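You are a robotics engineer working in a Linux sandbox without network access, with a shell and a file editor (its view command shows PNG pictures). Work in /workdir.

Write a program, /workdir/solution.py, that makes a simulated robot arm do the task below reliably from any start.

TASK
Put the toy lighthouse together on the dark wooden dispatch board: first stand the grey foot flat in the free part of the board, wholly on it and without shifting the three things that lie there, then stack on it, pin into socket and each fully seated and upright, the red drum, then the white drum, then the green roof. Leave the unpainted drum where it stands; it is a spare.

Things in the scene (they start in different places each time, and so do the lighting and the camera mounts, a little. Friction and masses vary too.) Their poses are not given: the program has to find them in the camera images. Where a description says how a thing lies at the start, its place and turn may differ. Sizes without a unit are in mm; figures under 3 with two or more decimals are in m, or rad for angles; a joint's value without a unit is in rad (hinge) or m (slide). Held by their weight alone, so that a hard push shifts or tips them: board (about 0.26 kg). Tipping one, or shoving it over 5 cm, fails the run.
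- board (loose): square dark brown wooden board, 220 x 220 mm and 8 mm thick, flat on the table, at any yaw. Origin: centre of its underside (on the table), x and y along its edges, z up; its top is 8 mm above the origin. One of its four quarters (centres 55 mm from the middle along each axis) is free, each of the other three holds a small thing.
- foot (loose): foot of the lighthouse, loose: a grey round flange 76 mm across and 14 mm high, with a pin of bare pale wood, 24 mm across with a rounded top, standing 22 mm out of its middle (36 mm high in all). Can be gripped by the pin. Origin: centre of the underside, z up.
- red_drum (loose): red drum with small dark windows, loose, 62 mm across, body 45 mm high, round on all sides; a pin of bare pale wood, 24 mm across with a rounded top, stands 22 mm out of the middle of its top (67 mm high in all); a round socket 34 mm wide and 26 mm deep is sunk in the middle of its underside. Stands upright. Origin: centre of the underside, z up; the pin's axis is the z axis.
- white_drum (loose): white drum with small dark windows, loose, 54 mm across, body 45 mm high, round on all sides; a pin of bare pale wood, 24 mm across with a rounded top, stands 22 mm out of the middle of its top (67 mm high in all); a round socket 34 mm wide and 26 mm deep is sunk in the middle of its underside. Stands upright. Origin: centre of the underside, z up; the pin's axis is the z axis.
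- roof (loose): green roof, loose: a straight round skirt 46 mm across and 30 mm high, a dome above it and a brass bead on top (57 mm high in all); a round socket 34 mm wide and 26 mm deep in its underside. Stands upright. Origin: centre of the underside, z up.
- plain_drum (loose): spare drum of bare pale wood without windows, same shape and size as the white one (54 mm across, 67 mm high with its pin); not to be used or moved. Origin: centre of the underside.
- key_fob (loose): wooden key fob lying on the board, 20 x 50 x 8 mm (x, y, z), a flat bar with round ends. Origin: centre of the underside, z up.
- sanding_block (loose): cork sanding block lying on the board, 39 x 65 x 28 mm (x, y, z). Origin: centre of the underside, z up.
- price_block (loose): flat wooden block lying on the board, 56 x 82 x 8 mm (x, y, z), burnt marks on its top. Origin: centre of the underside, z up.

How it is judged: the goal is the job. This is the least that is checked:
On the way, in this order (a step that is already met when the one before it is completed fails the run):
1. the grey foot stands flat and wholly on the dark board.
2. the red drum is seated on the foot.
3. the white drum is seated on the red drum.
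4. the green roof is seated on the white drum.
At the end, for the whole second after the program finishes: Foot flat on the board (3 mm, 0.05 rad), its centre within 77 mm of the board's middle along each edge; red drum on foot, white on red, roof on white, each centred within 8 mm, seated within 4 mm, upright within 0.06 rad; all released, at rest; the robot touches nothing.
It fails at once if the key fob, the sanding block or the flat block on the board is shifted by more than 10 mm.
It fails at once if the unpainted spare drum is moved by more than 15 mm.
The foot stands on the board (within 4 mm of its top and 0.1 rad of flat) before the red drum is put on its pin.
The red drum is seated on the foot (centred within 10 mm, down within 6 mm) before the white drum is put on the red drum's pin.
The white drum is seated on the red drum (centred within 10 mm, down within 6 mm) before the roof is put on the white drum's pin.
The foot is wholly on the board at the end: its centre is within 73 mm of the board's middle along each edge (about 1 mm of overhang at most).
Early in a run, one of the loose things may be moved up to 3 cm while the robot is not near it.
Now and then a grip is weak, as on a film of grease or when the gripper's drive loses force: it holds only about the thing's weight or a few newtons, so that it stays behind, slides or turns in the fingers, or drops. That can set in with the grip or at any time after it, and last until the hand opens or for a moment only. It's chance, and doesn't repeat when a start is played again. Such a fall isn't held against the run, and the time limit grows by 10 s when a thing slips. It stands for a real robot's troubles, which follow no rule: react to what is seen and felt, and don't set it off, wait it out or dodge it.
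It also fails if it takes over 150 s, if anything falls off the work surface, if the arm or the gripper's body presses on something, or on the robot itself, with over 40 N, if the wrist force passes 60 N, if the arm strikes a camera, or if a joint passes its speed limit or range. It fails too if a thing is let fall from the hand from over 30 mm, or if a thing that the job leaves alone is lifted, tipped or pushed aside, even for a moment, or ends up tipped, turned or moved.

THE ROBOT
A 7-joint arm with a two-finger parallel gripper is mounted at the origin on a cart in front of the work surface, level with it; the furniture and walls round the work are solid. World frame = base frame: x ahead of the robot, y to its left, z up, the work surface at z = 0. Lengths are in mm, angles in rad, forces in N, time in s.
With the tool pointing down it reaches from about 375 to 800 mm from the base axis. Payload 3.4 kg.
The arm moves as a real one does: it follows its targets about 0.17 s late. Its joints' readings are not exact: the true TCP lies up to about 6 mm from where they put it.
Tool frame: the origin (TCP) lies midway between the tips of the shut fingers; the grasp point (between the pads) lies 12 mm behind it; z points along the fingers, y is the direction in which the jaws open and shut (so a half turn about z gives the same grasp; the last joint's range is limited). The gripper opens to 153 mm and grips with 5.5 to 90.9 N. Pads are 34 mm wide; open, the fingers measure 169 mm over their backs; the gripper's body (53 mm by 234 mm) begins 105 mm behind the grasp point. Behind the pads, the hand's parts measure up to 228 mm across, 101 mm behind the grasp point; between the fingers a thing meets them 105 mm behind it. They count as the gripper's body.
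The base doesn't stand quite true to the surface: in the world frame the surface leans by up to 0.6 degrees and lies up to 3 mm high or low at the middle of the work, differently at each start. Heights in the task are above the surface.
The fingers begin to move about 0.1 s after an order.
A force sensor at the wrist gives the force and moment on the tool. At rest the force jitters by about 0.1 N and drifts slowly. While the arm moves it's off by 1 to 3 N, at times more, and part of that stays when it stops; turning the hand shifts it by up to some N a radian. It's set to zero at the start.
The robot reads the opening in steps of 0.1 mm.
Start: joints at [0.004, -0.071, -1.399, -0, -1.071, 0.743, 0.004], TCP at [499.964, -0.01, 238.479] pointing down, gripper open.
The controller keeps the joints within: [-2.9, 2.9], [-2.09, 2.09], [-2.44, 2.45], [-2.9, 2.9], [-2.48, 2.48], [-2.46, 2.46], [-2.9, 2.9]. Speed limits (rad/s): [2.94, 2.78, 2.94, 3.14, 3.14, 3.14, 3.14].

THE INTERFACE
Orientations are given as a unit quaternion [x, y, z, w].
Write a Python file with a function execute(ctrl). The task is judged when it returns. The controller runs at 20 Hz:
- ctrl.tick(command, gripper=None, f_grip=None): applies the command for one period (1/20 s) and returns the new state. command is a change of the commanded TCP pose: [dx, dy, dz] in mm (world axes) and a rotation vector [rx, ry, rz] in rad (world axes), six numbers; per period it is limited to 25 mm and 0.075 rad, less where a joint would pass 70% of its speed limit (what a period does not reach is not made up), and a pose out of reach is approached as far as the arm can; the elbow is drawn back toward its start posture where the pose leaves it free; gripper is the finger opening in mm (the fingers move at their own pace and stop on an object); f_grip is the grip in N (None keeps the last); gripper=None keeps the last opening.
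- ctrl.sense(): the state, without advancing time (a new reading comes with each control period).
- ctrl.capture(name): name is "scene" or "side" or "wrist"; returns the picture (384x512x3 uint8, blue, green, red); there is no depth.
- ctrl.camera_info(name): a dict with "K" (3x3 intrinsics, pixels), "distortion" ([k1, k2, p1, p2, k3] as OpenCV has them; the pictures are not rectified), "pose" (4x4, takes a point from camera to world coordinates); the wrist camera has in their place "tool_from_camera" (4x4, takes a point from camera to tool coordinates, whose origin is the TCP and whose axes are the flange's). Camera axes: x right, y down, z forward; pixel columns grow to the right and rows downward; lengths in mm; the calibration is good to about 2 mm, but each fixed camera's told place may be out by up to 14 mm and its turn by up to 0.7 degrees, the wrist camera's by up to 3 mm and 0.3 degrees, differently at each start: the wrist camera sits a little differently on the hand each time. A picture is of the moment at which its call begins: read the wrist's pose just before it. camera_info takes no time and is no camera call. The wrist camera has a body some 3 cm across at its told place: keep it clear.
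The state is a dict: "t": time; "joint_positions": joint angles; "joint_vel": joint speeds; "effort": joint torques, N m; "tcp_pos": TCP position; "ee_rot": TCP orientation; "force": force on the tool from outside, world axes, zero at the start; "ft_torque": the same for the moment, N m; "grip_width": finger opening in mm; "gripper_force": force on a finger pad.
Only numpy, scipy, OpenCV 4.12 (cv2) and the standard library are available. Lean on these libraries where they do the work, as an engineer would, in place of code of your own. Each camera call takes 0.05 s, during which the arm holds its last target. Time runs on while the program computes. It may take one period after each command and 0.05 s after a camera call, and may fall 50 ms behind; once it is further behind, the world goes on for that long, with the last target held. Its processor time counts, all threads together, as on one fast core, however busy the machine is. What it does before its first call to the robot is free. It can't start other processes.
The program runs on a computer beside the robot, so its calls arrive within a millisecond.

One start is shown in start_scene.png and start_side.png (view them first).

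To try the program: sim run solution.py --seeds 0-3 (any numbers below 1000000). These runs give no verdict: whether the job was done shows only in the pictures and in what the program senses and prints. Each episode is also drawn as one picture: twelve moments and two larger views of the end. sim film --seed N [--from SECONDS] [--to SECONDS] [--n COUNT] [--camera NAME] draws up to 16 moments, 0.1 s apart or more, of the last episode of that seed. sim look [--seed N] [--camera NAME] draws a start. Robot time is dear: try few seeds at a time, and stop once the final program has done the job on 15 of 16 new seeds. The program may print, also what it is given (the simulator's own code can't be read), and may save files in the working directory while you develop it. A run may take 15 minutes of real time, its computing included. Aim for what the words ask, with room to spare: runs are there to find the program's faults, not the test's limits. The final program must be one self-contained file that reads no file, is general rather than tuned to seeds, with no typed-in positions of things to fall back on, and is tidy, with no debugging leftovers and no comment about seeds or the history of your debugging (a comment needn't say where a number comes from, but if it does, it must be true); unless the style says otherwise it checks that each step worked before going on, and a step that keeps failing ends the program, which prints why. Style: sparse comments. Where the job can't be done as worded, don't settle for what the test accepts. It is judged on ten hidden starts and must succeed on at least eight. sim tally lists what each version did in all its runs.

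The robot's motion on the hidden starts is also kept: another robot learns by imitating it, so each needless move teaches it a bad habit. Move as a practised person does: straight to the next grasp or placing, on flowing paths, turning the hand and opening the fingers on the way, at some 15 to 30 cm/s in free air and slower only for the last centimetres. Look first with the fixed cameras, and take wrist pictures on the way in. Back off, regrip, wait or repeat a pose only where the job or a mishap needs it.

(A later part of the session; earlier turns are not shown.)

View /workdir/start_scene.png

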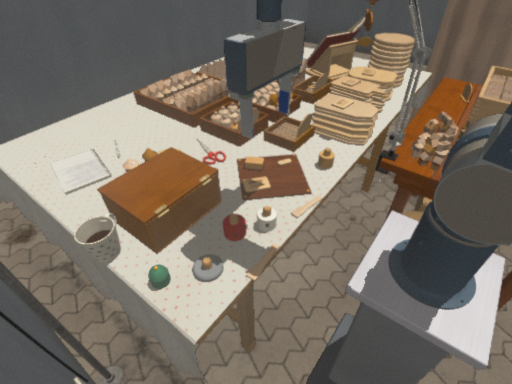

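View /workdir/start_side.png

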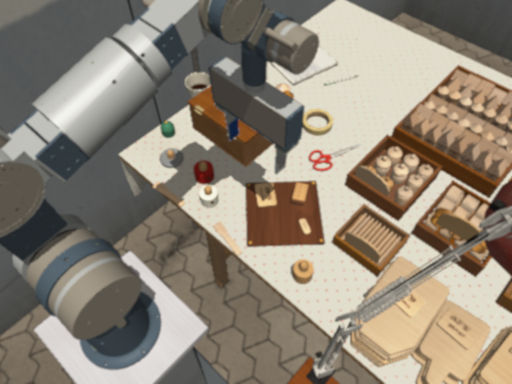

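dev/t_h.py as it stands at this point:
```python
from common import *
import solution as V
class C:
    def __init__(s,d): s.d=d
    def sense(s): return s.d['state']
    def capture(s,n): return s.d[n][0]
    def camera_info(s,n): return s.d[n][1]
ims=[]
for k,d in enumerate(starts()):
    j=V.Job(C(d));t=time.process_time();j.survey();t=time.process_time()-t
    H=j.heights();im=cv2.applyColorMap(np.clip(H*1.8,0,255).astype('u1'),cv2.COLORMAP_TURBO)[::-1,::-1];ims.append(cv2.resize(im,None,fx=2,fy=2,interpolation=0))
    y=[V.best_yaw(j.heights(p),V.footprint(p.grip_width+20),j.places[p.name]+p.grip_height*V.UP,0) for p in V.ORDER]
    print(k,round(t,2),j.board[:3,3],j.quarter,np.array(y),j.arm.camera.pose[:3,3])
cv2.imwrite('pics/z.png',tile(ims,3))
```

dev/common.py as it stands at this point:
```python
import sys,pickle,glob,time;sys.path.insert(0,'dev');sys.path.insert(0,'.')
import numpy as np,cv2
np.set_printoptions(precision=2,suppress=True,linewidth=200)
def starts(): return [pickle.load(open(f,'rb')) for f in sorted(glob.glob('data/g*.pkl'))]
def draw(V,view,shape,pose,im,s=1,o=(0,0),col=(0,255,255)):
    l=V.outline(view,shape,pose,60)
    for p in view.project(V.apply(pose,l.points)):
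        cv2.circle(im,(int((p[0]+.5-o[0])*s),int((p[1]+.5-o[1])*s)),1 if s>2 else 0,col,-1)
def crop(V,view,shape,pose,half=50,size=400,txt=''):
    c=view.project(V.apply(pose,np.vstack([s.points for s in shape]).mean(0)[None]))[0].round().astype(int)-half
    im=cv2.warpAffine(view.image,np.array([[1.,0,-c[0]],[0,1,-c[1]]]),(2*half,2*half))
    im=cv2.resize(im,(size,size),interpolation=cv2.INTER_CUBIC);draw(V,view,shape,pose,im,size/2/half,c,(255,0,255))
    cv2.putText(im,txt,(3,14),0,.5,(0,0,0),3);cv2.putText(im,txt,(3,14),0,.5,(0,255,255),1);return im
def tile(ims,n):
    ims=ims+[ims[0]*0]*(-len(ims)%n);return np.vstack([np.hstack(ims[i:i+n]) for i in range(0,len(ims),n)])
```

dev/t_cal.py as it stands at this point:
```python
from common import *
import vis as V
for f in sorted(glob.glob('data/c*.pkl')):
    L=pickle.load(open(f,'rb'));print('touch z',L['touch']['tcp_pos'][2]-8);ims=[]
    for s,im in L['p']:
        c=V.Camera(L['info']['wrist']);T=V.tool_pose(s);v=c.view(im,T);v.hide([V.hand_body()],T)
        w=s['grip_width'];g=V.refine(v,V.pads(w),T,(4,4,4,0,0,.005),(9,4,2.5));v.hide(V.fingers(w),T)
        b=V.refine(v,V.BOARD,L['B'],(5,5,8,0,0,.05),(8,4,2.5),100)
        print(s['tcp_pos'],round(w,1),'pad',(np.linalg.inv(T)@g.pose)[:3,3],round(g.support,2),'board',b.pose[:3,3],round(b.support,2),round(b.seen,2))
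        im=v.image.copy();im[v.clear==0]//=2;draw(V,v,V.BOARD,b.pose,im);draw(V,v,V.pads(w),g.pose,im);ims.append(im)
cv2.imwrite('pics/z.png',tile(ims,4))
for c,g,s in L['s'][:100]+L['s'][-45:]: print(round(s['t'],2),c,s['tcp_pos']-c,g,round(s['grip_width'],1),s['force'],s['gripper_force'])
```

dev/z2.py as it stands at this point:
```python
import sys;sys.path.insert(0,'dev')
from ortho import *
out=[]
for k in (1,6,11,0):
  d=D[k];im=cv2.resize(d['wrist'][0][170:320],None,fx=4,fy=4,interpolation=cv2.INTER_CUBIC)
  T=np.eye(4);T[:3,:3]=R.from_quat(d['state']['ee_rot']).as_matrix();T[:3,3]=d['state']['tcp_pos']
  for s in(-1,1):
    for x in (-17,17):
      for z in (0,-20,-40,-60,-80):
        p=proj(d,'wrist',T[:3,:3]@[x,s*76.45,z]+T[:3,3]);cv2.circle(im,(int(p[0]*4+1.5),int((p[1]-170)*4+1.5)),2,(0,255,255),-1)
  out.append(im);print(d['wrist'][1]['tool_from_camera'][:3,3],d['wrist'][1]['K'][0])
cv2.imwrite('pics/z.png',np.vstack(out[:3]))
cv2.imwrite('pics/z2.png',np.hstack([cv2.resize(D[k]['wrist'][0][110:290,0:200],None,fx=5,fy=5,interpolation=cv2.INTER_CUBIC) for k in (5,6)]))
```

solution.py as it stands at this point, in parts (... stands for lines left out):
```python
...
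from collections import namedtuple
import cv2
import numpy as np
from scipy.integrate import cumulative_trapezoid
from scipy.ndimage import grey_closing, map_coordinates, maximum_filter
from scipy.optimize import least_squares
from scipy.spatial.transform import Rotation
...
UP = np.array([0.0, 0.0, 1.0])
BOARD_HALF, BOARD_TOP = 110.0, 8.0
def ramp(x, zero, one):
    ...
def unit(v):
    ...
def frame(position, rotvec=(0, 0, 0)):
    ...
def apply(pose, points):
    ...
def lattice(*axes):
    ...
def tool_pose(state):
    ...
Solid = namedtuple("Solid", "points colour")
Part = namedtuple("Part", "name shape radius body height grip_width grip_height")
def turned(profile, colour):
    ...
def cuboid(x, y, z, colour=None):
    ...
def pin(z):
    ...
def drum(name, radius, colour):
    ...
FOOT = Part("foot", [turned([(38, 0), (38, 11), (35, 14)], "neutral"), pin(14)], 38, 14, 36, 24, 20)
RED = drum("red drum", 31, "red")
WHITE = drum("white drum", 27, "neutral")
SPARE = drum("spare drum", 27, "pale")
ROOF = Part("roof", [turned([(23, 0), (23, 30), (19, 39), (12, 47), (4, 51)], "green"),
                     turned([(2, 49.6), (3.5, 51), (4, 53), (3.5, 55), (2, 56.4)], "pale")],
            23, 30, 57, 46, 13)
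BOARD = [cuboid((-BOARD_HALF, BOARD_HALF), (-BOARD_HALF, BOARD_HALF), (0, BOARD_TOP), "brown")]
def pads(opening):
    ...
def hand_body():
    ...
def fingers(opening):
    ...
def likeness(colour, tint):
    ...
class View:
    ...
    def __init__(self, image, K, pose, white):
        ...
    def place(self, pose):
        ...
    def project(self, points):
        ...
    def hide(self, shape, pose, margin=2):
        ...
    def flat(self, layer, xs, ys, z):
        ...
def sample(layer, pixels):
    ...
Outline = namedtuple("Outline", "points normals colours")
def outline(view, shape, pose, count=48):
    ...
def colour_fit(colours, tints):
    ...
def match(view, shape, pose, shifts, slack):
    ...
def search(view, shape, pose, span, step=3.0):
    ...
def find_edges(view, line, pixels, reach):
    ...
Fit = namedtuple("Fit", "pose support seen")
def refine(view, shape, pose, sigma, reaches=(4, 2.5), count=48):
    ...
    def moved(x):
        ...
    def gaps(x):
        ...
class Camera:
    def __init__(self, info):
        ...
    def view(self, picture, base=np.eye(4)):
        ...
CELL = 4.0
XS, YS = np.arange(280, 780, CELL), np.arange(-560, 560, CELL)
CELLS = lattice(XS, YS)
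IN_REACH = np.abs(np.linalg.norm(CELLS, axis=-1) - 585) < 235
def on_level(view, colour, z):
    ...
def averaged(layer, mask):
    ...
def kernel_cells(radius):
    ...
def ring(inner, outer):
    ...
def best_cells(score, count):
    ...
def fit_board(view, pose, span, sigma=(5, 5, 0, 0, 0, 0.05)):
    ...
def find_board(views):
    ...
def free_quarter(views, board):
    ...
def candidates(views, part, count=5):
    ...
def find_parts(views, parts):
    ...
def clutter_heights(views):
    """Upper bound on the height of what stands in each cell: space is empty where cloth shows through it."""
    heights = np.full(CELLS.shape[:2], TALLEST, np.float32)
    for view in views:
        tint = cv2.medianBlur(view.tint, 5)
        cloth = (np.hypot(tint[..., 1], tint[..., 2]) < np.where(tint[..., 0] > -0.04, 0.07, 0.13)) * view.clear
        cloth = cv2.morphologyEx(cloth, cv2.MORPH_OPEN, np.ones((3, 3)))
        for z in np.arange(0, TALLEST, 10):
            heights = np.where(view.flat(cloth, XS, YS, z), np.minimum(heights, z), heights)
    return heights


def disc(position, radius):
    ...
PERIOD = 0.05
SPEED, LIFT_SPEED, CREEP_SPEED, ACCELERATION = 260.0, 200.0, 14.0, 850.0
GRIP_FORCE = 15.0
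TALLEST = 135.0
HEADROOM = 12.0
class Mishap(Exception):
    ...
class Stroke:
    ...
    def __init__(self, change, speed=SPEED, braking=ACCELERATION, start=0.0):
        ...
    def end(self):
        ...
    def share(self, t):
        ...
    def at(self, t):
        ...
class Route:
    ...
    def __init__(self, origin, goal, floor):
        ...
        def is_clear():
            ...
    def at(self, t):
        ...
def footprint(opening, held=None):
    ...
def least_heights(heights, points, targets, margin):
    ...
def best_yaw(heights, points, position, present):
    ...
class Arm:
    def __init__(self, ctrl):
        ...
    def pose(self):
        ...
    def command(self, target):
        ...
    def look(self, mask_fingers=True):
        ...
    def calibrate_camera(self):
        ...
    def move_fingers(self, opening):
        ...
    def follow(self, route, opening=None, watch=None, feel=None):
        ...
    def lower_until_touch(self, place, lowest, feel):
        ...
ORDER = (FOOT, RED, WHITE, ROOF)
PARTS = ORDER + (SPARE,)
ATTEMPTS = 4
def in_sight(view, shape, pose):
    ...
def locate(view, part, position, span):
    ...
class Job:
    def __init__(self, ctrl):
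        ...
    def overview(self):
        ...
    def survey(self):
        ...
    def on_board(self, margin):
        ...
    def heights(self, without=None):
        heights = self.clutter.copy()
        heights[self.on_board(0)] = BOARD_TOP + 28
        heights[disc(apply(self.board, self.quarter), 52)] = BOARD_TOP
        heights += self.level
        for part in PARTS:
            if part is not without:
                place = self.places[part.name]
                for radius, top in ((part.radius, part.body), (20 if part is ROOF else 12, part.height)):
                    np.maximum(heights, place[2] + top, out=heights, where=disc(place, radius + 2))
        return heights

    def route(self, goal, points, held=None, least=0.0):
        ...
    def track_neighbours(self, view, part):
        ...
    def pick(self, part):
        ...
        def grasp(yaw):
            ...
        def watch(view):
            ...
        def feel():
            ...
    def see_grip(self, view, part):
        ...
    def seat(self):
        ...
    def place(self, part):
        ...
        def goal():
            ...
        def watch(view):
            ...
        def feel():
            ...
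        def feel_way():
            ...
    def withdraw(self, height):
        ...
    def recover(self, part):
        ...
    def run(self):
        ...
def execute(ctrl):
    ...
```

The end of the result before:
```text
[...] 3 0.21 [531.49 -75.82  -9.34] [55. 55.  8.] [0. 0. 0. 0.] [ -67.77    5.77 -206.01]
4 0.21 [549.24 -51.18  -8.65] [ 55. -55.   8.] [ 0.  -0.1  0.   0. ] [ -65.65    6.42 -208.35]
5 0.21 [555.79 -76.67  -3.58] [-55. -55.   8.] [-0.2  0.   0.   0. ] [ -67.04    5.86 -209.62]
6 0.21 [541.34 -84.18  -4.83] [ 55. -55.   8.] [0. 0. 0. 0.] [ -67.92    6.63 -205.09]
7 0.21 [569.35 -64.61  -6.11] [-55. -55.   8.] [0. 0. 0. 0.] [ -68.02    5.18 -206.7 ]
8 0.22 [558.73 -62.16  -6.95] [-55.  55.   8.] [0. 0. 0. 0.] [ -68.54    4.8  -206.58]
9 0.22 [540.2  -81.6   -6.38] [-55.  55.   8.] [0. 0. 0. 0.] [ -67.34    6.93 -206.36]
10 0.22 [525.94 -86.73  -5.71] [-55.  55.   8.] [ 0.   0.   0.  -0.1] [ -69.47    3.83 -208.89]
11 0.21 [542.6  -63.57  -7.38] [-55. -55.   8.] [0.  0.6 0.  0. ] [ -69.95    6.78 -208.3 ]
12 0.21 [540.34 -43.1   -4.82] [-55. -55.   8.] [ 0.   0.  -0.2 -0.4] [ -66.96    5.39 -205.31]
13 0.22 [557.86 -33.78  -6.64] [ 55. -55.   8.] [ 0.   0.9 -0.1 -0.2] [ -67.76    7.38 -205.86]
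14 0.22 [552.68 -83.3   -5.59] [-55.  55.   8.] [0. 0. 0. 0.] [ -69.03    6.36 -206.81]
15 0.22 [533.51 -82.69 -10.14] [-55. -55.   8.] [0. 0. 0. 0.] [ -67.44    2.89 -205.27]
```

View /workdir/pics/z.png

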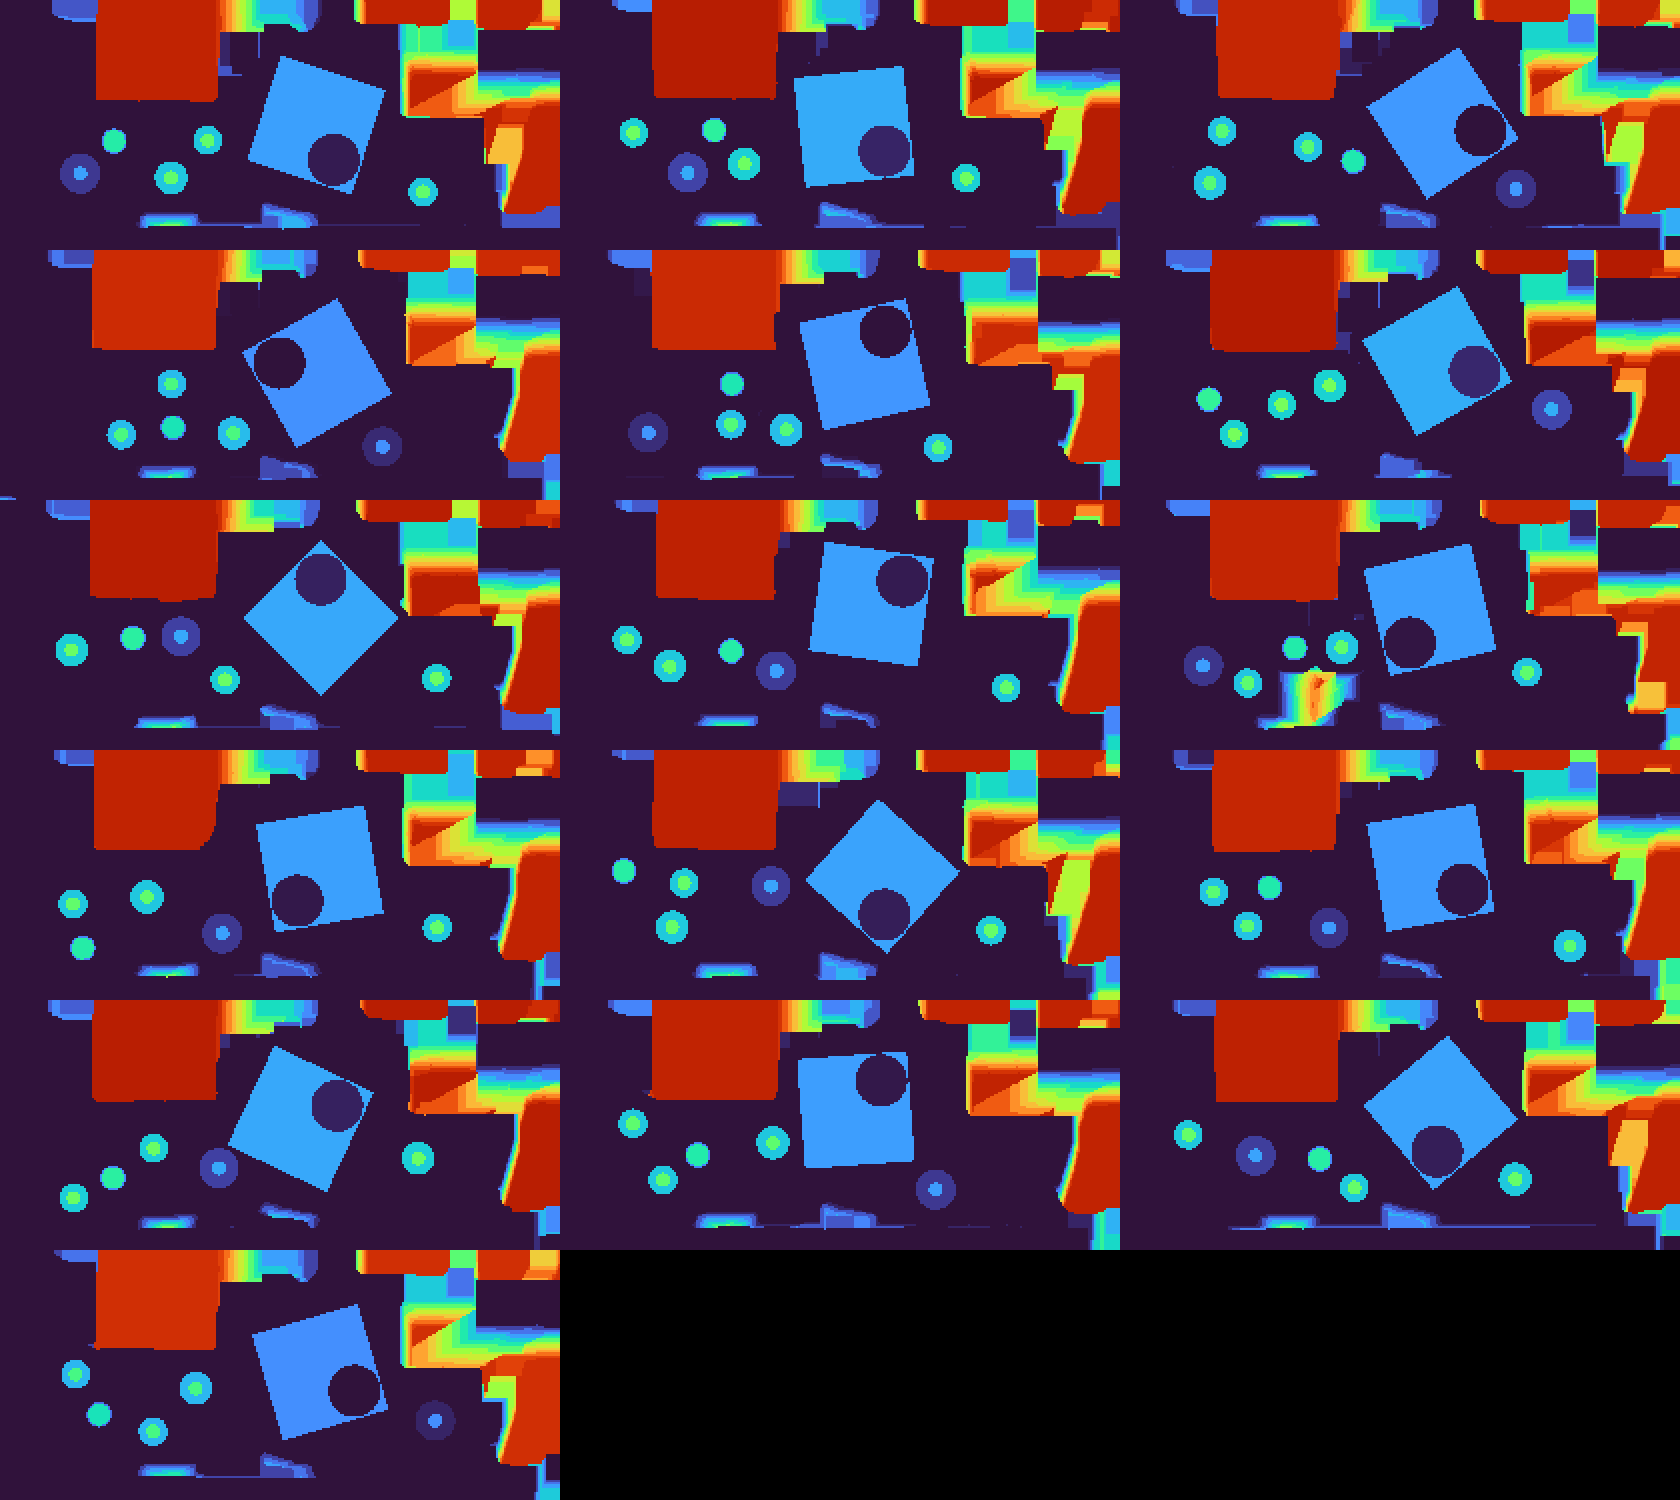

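```bash
cd /workdir; python3 - <<'E'
s=open('solution.py').read()
s=s.replace('''        cloth = (np.hypot(tint[..., 1], tint[..., 2]) < np.where(tint[..., 0] > -0.04, 0.07, 0.13)) * view.clear
        cloth = cv2.morphologyEx(cloth, cv2.MORPH_OPEN, np.ones((3, 3)))
''','''        bleached_wood = (tint[..., 0] > -0.02) & (tint[..., 2] > 0.07)
        cloth = ((np.hypot(tint[..., 1], tint[..., 2]) < 0.14) & ~bleached_wood) * view.clear
        cloth = cv2.morphologyEx(cloth, cv2.MORPH_OPEN, np.ones((3, 3)))
''')
s=s.replace('''        heights[self.on_board(0)] = BOARD_TOP + 28
''','''        heights[self.on_board(0)] = BOARD_TOP
        heights[self.on_board(-12)] = BOARD_TOP + 28
''')
open('solution.py','w').write(s)
E
cat > dev/wrap.py <<'E'

import pickle as _pk, time as _tm, os as _os
_LOG={'s':[],'p':[],'f':[],'msg':[]}
class _Rec:
    def __init__(s,c): s.c=c
    def sense(s): return s.c.sense()
    def camera_info(s,n):
        i=s.c.camera_info(n);_LOG.setdefault('info',{})[n]=i;return i
    def capture(s,n):
        st=s.c.sense();im=s.c.capture(n);_LOG['p'].append((n,st,im));return im
    def tick(s,cmd,g=None,f=None):
        st=s.c.tick(cmd,g,f);_LOG['s'].append((np.array(cmd),g,st));return st
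_refine=refine
def refine(view,shape,pose,*a,**k):
    f=_refine(view,shape,pose,*a,**k)
    name=next((p.name for p in PARTS if p.shape is shape),'board' if shape is BOARD else 'pads')
    _LOG['f'].append((len(_LOG['p'])-1,name,pose,tuple(f),view.pose));return f
_print=print
def print(*a):
    t=_LOG['s'][-1][2]['t'] if _LOG['s'] else 0
    _LOG['msg'].append((t,a));_print('%.2f'%t,*a)
_execute=execute
def execute(ctrl):
    np.set_printoptions(precision=1,suppress=True)
    fn='/workdir/data/r%d_%d.pkl'%(_tm.time()%1e6,_os.getpid());_print(fn)
    try: _execute(_Rec(ctrl))
    finally: _pk.dump(_LOG,open(fn,'wb'))
E
cat > dev/go.sh <<'E'
cat solution.py dev/wrap.py > dev/rec.py; sim run dev/rec.py --seeds $1
E
python3 dev/t_h.py | cut -c1-80; sh dev/go.sh 0-1
```

```text
0 0.21 [527.59 -74.47  -6.27] [-55.  55.   8.] [ 0.   0.   0.  -0.2] [ -68.98   
1 0.21 [524.62 -30.51  -4.23] [-55. -55.   8.] [0. 0. 0. 0.] [ -69.49    6.54 -2
2 0.21 [532.08 -87.62  -7.75] [-55. -55.   8.] [0. 0. 0. 0.] [ -69.89    6.24 -2
3 0.22 [531.49 -75.82  -9.34] [55. 55.  8.] [0. 0. 0. 0.] [ -67.77    5.77 -206.
4 0.21 [549.24 -51.18  -8.65] [ 55. -55.   8.] [0. 0. 0. 0.] [ -65.65    6.42 -2
5 0.22 [555.79 -76.67  -3.58] [-55. -55.   8.] [-0.2  0.   0.   0. ] [ -67.04   
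6 0.22 [541.34 -84.18  -4.83] [ 55. -55.   8.] [0. 0. 0. 0.] [ -67.92    6.63 -2
7 0.22 [569.35 -64.61  -6.11] [-55. -55.   8.] [0. 0. 0. 0.] [ -68.02    5.18 -2
8 0.23 [558.73 -62.16  -6.95] [-55.  55.   8.] [0.  0.2 0.  0. ] [ -68.54    4.8
9 0.21 [540.2  -81.6   -6.38] [-55.  55.   8.] [0. 0. 0. 0.] [ -67.34    6.93 -2
10 0.23 [525.94 -86.73  -5.71] [-55.  55.   8.] [ 0.   0.   0.  -0.1] [ -69.47  
11 0.22 [542.6  -63.57  -7.38] [-55. -55.   8.] [0.  0.6 0.  0. ] [ -69.95    6.
12 0.22 [540.34 -43.1   -4.82] [-55. -55.   8.] [ 0.   0.  -0.2 -0.4] [ -66.96  
13 0.21 [557.86 -33.78  -6.64] [ 55. -55.   8.] [ 0.   0.  -0.1 -0.2] [ -67.76  
14 0.21 [552.68 -83.3   -5.59] [-55.  55.   8.] [0. 0. 0. 0.] [ -69.03    6.36 -
15 0.22 [533.51 -82.69 -10.14] [-55. -55.   8.] [0. 0. 0. 0.] [ -67.44    2.89 -
seed 0: ran (28.62 s, 0.22 s of it while the program computed)
  peaks (forces smoothed over 0.04 s; joint_speed as a share of its limit): {'wrist_N': 21.67, 'joint_speed': 0.21}
  printed:
    /workdir/data/r225606_1497.pkl
    6.32 foot: touch [-0.2 -0.4  0.2]
    6.57 foot: seen [-0.5 -0.4 -0.7]
    12.32 red drum: touch [ 0.5 -0.4  1.6]
    12.57 red drum: seen [ 0.8 -0.5  2. ]
    19.82 white drum: touch [ 0.1 -0.5 -0.2]
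    20.07 white drum: seen [ 0.2 -0.8 -0.2]
    26.37 roof: touch [-0.1 -0.3 -1.8]
    26.62 roof: seen [ 0.2 -0.4 -1.7]
    27.32 The lighthouse stands.
seed 1: ran (28.47 s, 0.22 s of it while the program computed)
  peaks (forces smoothed over 0.04 s; joint_speed as a share of its limit): {'wrist_N': 22.03, 'joint_speed': 0.22}
  printed:
    /workdir/data/r225606_1498.pkl
    7.07 foot: touch [ 0.1 -0.3  0.8]
    7.32 foot: seen [-0.2 -0.2  0.1]
    13.22 red drum: touch [ 1.  -0.4  2.3]
    13.47 red drum: seen [ 0.9 -0.7  1.9]
    18.87 white drum: touch [-0.1 -0.5 -0.5]
    19.12 white drum: seen [ 0.  -0.6 -0.2]
    26.22 roof: touch [-0.3 -0.3 -1.3]
    26.47 roof: seen [-0.1 -0.3 -0.9]
    27.17 The lighthouse stands.
seed 0 drawn, picture: /workdir/pics/film_23_0.png
seed 1 drawn, picture: /workdir/pics/film_23_1.png
2 run
```

View /workdir/pics/film_23_0.png

```bash
cd /workdir; cat > dev/ana.py <<'E'
from common import *
import solution as V
L=pickle.load(open(glob.glob('data/r*%s.pkl'%sys.argv[1])[0],'rb'))
t0,t1=(float(x) for x in sys.argv[2:4]) if len(sys.argv)>3 else (0,999)
sh={p.name:p.shape for p in V.PARTS};sh['board']=V.BOARD
cam=V.Camera(L['info']['wrist']);ims=[]
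for i,name,p0,(p,sup,seen),vp in L['f']:
    n,st,im=L['p'][i]
    if n!='wrist' or name=='pads' or not t0<=st['t']<=t1: continue
    T=V.tool_pose(st);v=cam.view(im);v.place(vp)
    print('%.2f'%st['t'],name.ljust(10),'tcp',st['tcp_pos'].round(),'world',p[:3,3].round(1),'tool',(np.linalg.inv(T)@p)[:3,3].round(1),'sup %.2f seen %.2f'%(sup,seen))
    if name!='board': ims.append(crop(V,v,sh[name],p,70,250,'%.2f %s %.2f'%(st['t'],name,sup)))
cv2.imwrite('pics/z.png',tile(ims[:64],8))
S=L['s'];t=np.array([s['t'] for _,_,s in S]);P=np.array([s['tcp_pos'] for _,_,s in S]);F=np.array([s['force'] for _,_,s in S])
v=np.r_[0,np.linalg.norm(np.diff(P,axis=0),axis=1)/np.diff(t)]
im=np.full((900,2000,3),255,'u1');a,b=max(t0,0),min(t1,t[-1])
def pl(y,y0,sc,c): cv2.polylines(im,[np.c_[(t-a)/(b-a)*2000,y0-y*sc].astype('i4')],False,c);cv2.line(im,(0,y0),(2000,y0),(200,200,200))
pl(v,330,1,(0,0,0));pl(P[:,2],330,1,(0,0,255));pl(F[:,2],600,10,(255,0,0));pl(np.hypot(F[:,0],F[:,1]),600,10,(0,150,0))
pl(np.array([s['grip_width'] for _,_,s in S]),880,1.5,(0,0,0));pl(np.array([s['gripper_force'] for _,_,s in S]),880,8,(0,0,255))
for k in range(int(a),int(b)+1): cv2.putText(im,str(k),(int((k-a)/(b-a)*2000),350),0,.5,(0,0,0))
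cv2.imwrite('pics/z2.png',im)
E
python3 dev/ana.py 1497
```

View /workdir/pics/z.png

View /workdir/pics/z2.png

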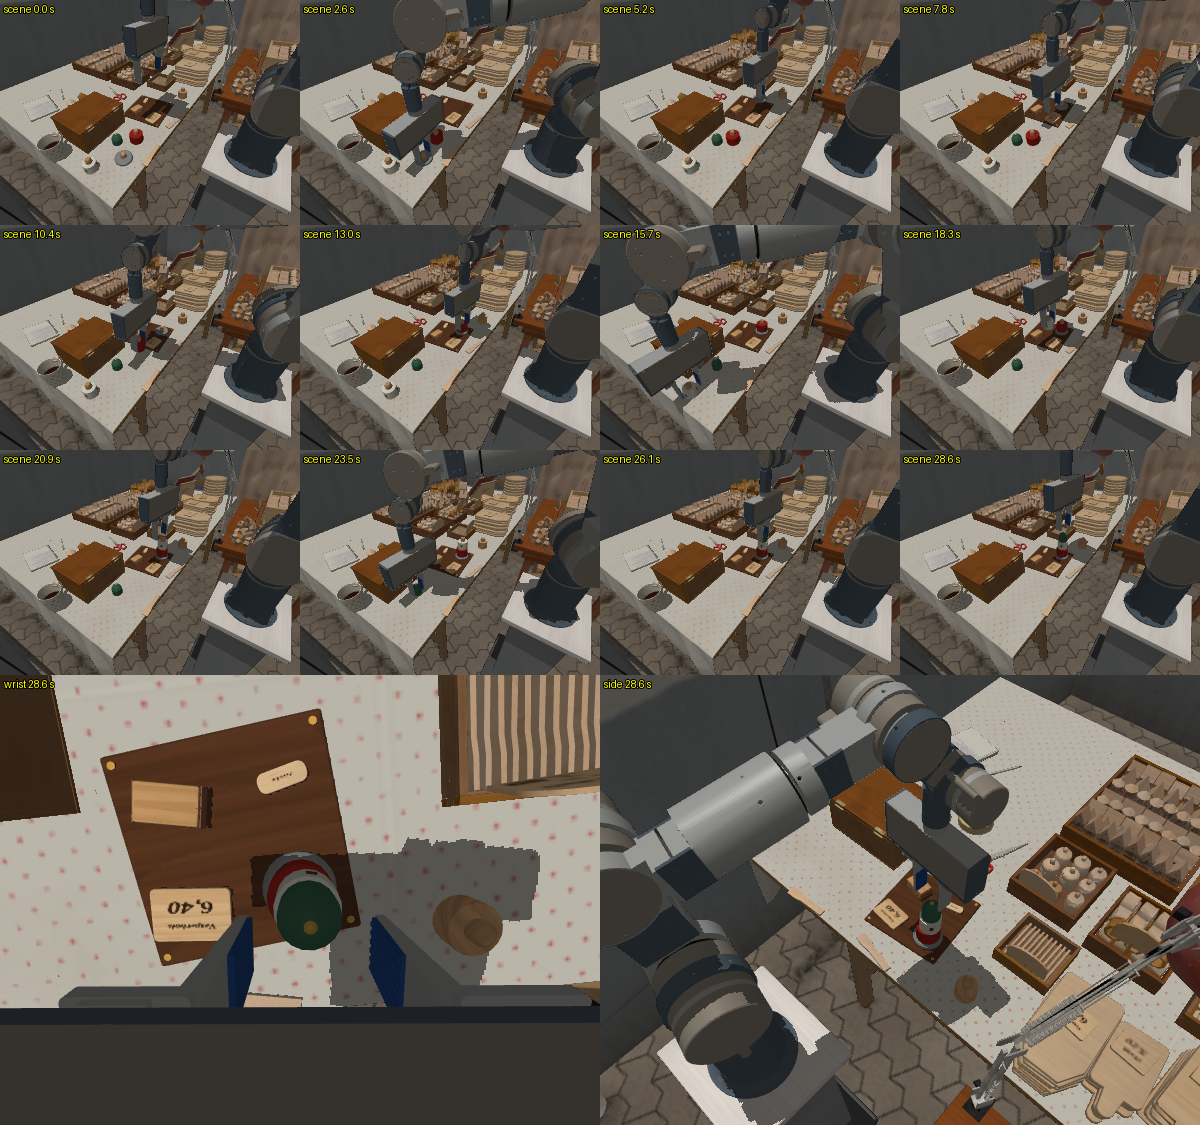

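```text
0.10 board      tcp [500.   0. 238.] world [524.6 -30.5  -4.2] tool [-25.4 -30.6 242. ] sup 0.99 seen 1.00
0.10 board      tcp [500.   0. 238.] world [525.  -44.2  -4.2] tool [-25.9 -44.2 242. ] sup 0.67 seen 1.00
0.10 board      tcp [500.   0. 238.] world [522.9 -25.6  -4.2] tool [-23.7 -25.7 242. ] sup 0.74 seen 0.92
0.72 foot       tcp [498.   7. 238.] world [427.  302.3  -0.8] tool [ 72.2 295.  238.9] sup 0.92 seen 1.00
1.17 foot       tcp [473. 103. 240.] world [428.2 299.7   0.2] tool [ 45.  197.1 240.1] sup 0.95 seen 1.00
1.62 foot       tcp [447. 214. 172.] world [429.6 298.5   0.4] tool [ 17.5  84.8 172. ] sup 0.90 seen 0.84
2.07 foot       tcp [430. 295.  84.] world [430.9 297.6   0.9] tool [-0.8  2.2 83.1] sup 0.84 seen 0.85
3.12 foot       tcp [432. 298.  22.] world [431.4 297.8   1.8] tool [ 0.5  0.1 20.3] sup 0.88 seen 0.45
3.52 foot       tcp [429. 296.  28.] world [428.2 295.8   7.6] tool [ 0.5  0.1 20.6] sup 0.86 seen 0.45
3.97 foot       tcp [443. 235. 102.] world [442.  235.1  79.6] tool [ 1.2  0.1 22.3] sup 0.70 seen 0.45
4.42 foot       tcp [455. 117. 106.] world [454.2 117.2  85.2] tool [ 0.8  0.1 21.1] sup 0.72 seen 0.45
4.87 foot       tcp [467.   1. 105.] world [466.2   0.6  82. ] tool [ 1.4  0.  22.8] sup 0.91 seen 0.45
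4.87 board      tcp [467.   1. 105.] world [525.7 -30.8  -4.1] tool [-57.8 -31.5 109.1] sup 1.00 seen 0.70
5.32 foot       tcp [480. -88.  73.] world [479.1 -87.5  50.4] tool [ 1.3  0.1 22.5] sup 0.86 seen 0.45
5.32 board      tcp [480. -88.  73.] world [525.1 -29.5  -2.8] tool [-44.3  58.3  75.9] sup 0.91 seen 0.67
6.57 foot       tcp [477. -91.  28.] world [475.8 -90.5   4.5] tool [ 1.5  0.1 23. ] sup 0.88 seen 0.75
7.87 red drum   tcp [462.  39.  81.] world [455.3 204.3  -4.1] tool [  6.3 165.1  85. ] sup 0.93 seen 1.00
8.32 red drum   tcp [455. 162.  81.] world [456.6 200.   -4. ] tool [-4.4 37.9 85.1] sup 0.87 seen 0.70
8.77 red drum   tcp [457. 199.  59.] world [457.1 199.   -3. ] tool [ 0.1  0.  61.5] sup 0.84 seen 1.00
9.62 red drum   tcp [458. 199.  16.] world [457.8 198.9   0.1] tool [ 0.3  0.  16.2] sup 0.92 seen 0.67
10.02 red drum   tcp [455. 197.  23.] world [454.6 196.8   6.9] tool [ 0.2  0.  16. ] sup 0.94 seen 0.67
10.47 red drum   tcp [467. 122.  80.] world [466.4 122.4  63.8] tool [ 0.3 -0.  16.3] sup 0.89 seen 0.67
10.92 red drum   tcp [471.   6.  80.] world [471.2   5.7  63.8] tool [ 0.2 -0.  16. ] sup 0.94 seen 0.67
10.92 foot       tcp [471.   6.  80.] world [475.9 -93.5   1.1] tool [ -7.7 -99.   78.7] sup 0.86 seen 0.88
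11.37 red drum   tcp [477. -86.  78.] world [477.2 -85.8  61.4] tool [ 0.3  0.  16.2] sup 0.92 seen 0.67
12.57 red drum   tcp [476. -91.  36.] world [476.1 -95.7  20.5] tool [-0.3 -4.8 15.5] sup 0.81 seen 0.80
14.77 white drum tcp [504. 299. 108.] world [507.6 407.   -1.4] tool [  7.6 107.9 109.7] sup 0.59 seen 0.86
15.22 white drum tcp [509. 398.  99.] world [508.2 405.   -1.2] tool [  1.6   6.1 100.6] sup 0.61 seen 1.00
15.67 white drum tcp [508. 404.  35.] world [508.7 405.   -0.1] tool [-0.9  1.6 34.6] sup 0.52 seen 1.00
16.32 white drum tcp [510. 405.  19.] world [509.  405.4   1.1] tool [ 0.7  0.  18.2] sup 0.76 seen 0.69
16.72 white drum tcp [507. 402.  25.] world [506.3 402.2   6.9] tool [ 0.7 -0.  18.3] sup 0.74 seen 0.69
17.17 white drum tcp [506. 328. 110.] world [505.5 328.1  91.7] tool [ 0.7 -0.  18.2] sup 0.73 seen 0.69
17.62 white drum tcp [497. 210. 126.] world [496.8 210.3 108.3] tool [ 0.7 -0.  18.2] sup 0.76 seen 0.69
18.07 white drum tcp [490.  93. 126.] world [489.4  93.6 108. ] tool [ 0.8 -0.  18.4] sup 0.80 seen 0.69
18.07 red drum   tcp [490.  93. 126.] world [476.1 -95.7  17.1] tool [  -4.6 -189.8  109.1] sup 1.00 seen 0.71
18.52 white drum tcp [483. -28. 127.] world [481.7 -27.8 108.2] tool [ 0.9 -0.  18.5] sup 0.89 seen 0.69
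18.52 red drum   tcp [483. -28. 127.] world [475.5 -92.8  16.4] tool [  0.8 -65.4 110.3] sup 0.89 seen 0.58
18.97 white drum tcp [479. -95. 114.] world [478.3 -94.6  95.6] tool [ 0.8  0.  18.4] sup 0.91 seen 0.69
20.07 white drum tcp [477. -96.  84.] world [476.3 -96.5  65.4] tool [ 0.5 -0.2 18.2] sup 0.88 seen 0.85
21.37 roof       tcp [492.  47. 152.] world [511.8 252.2  -4.1] tool [  0.3 206.4 155.9] sup 0.94 seen 1.00
21.82 roof       tcp [504. 173. 149.] world [512.3 248.8  -5.9] tool [ -0.1  76.3 155.4] sup 0.98 seen 0.82
22.27 roof       tcp [512. 247.  75.] world [513.2 246.5  -3.6] tool [-1.5 -0.6 78.1] sup 0.88 seen 1.00
23.27 roof       tcp [514. 246.  11.] world [513.4 246.5  -1.8] tool [ 0.8 -0.  12.6] sup 0.74 seen 0.66
23.67 roof       tcp [511. 244.  17.] world [510.2 244.4   4.3] tool [ 0.8  0.  12.6] sup 0.74 seen 0.66
24.12 roof       tcp [507. 169. 104.] world [506.5 169.4  91.3] tool [ 0.8 -0.1 12.6] sup 0.74 seen 0.66
24.57 roof       tcp [497.  53. 167.] world [496.1  53.  154.5] tool [ 0.7  0.1 12.3] sup 0.72 seen 0.66
24.57 white drum tcp [497.  53. 167.] world [476.1 -99.2  64.2] tool [   6.3 -153.6  102.1] sup 0.68 seen 1.00
25.02 roof       tcp [482. -62. 166.] world [481.3 -61.5 153.9] tool [ 0.7  0.  12.3] sup 0.74 seen 0.66
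26.62 roof       tcp [477. -97. 121.] world [476.4 -96.8 108.6] tool [ 0.6  0.  12. ] sup 0.80 seen 0.99
```

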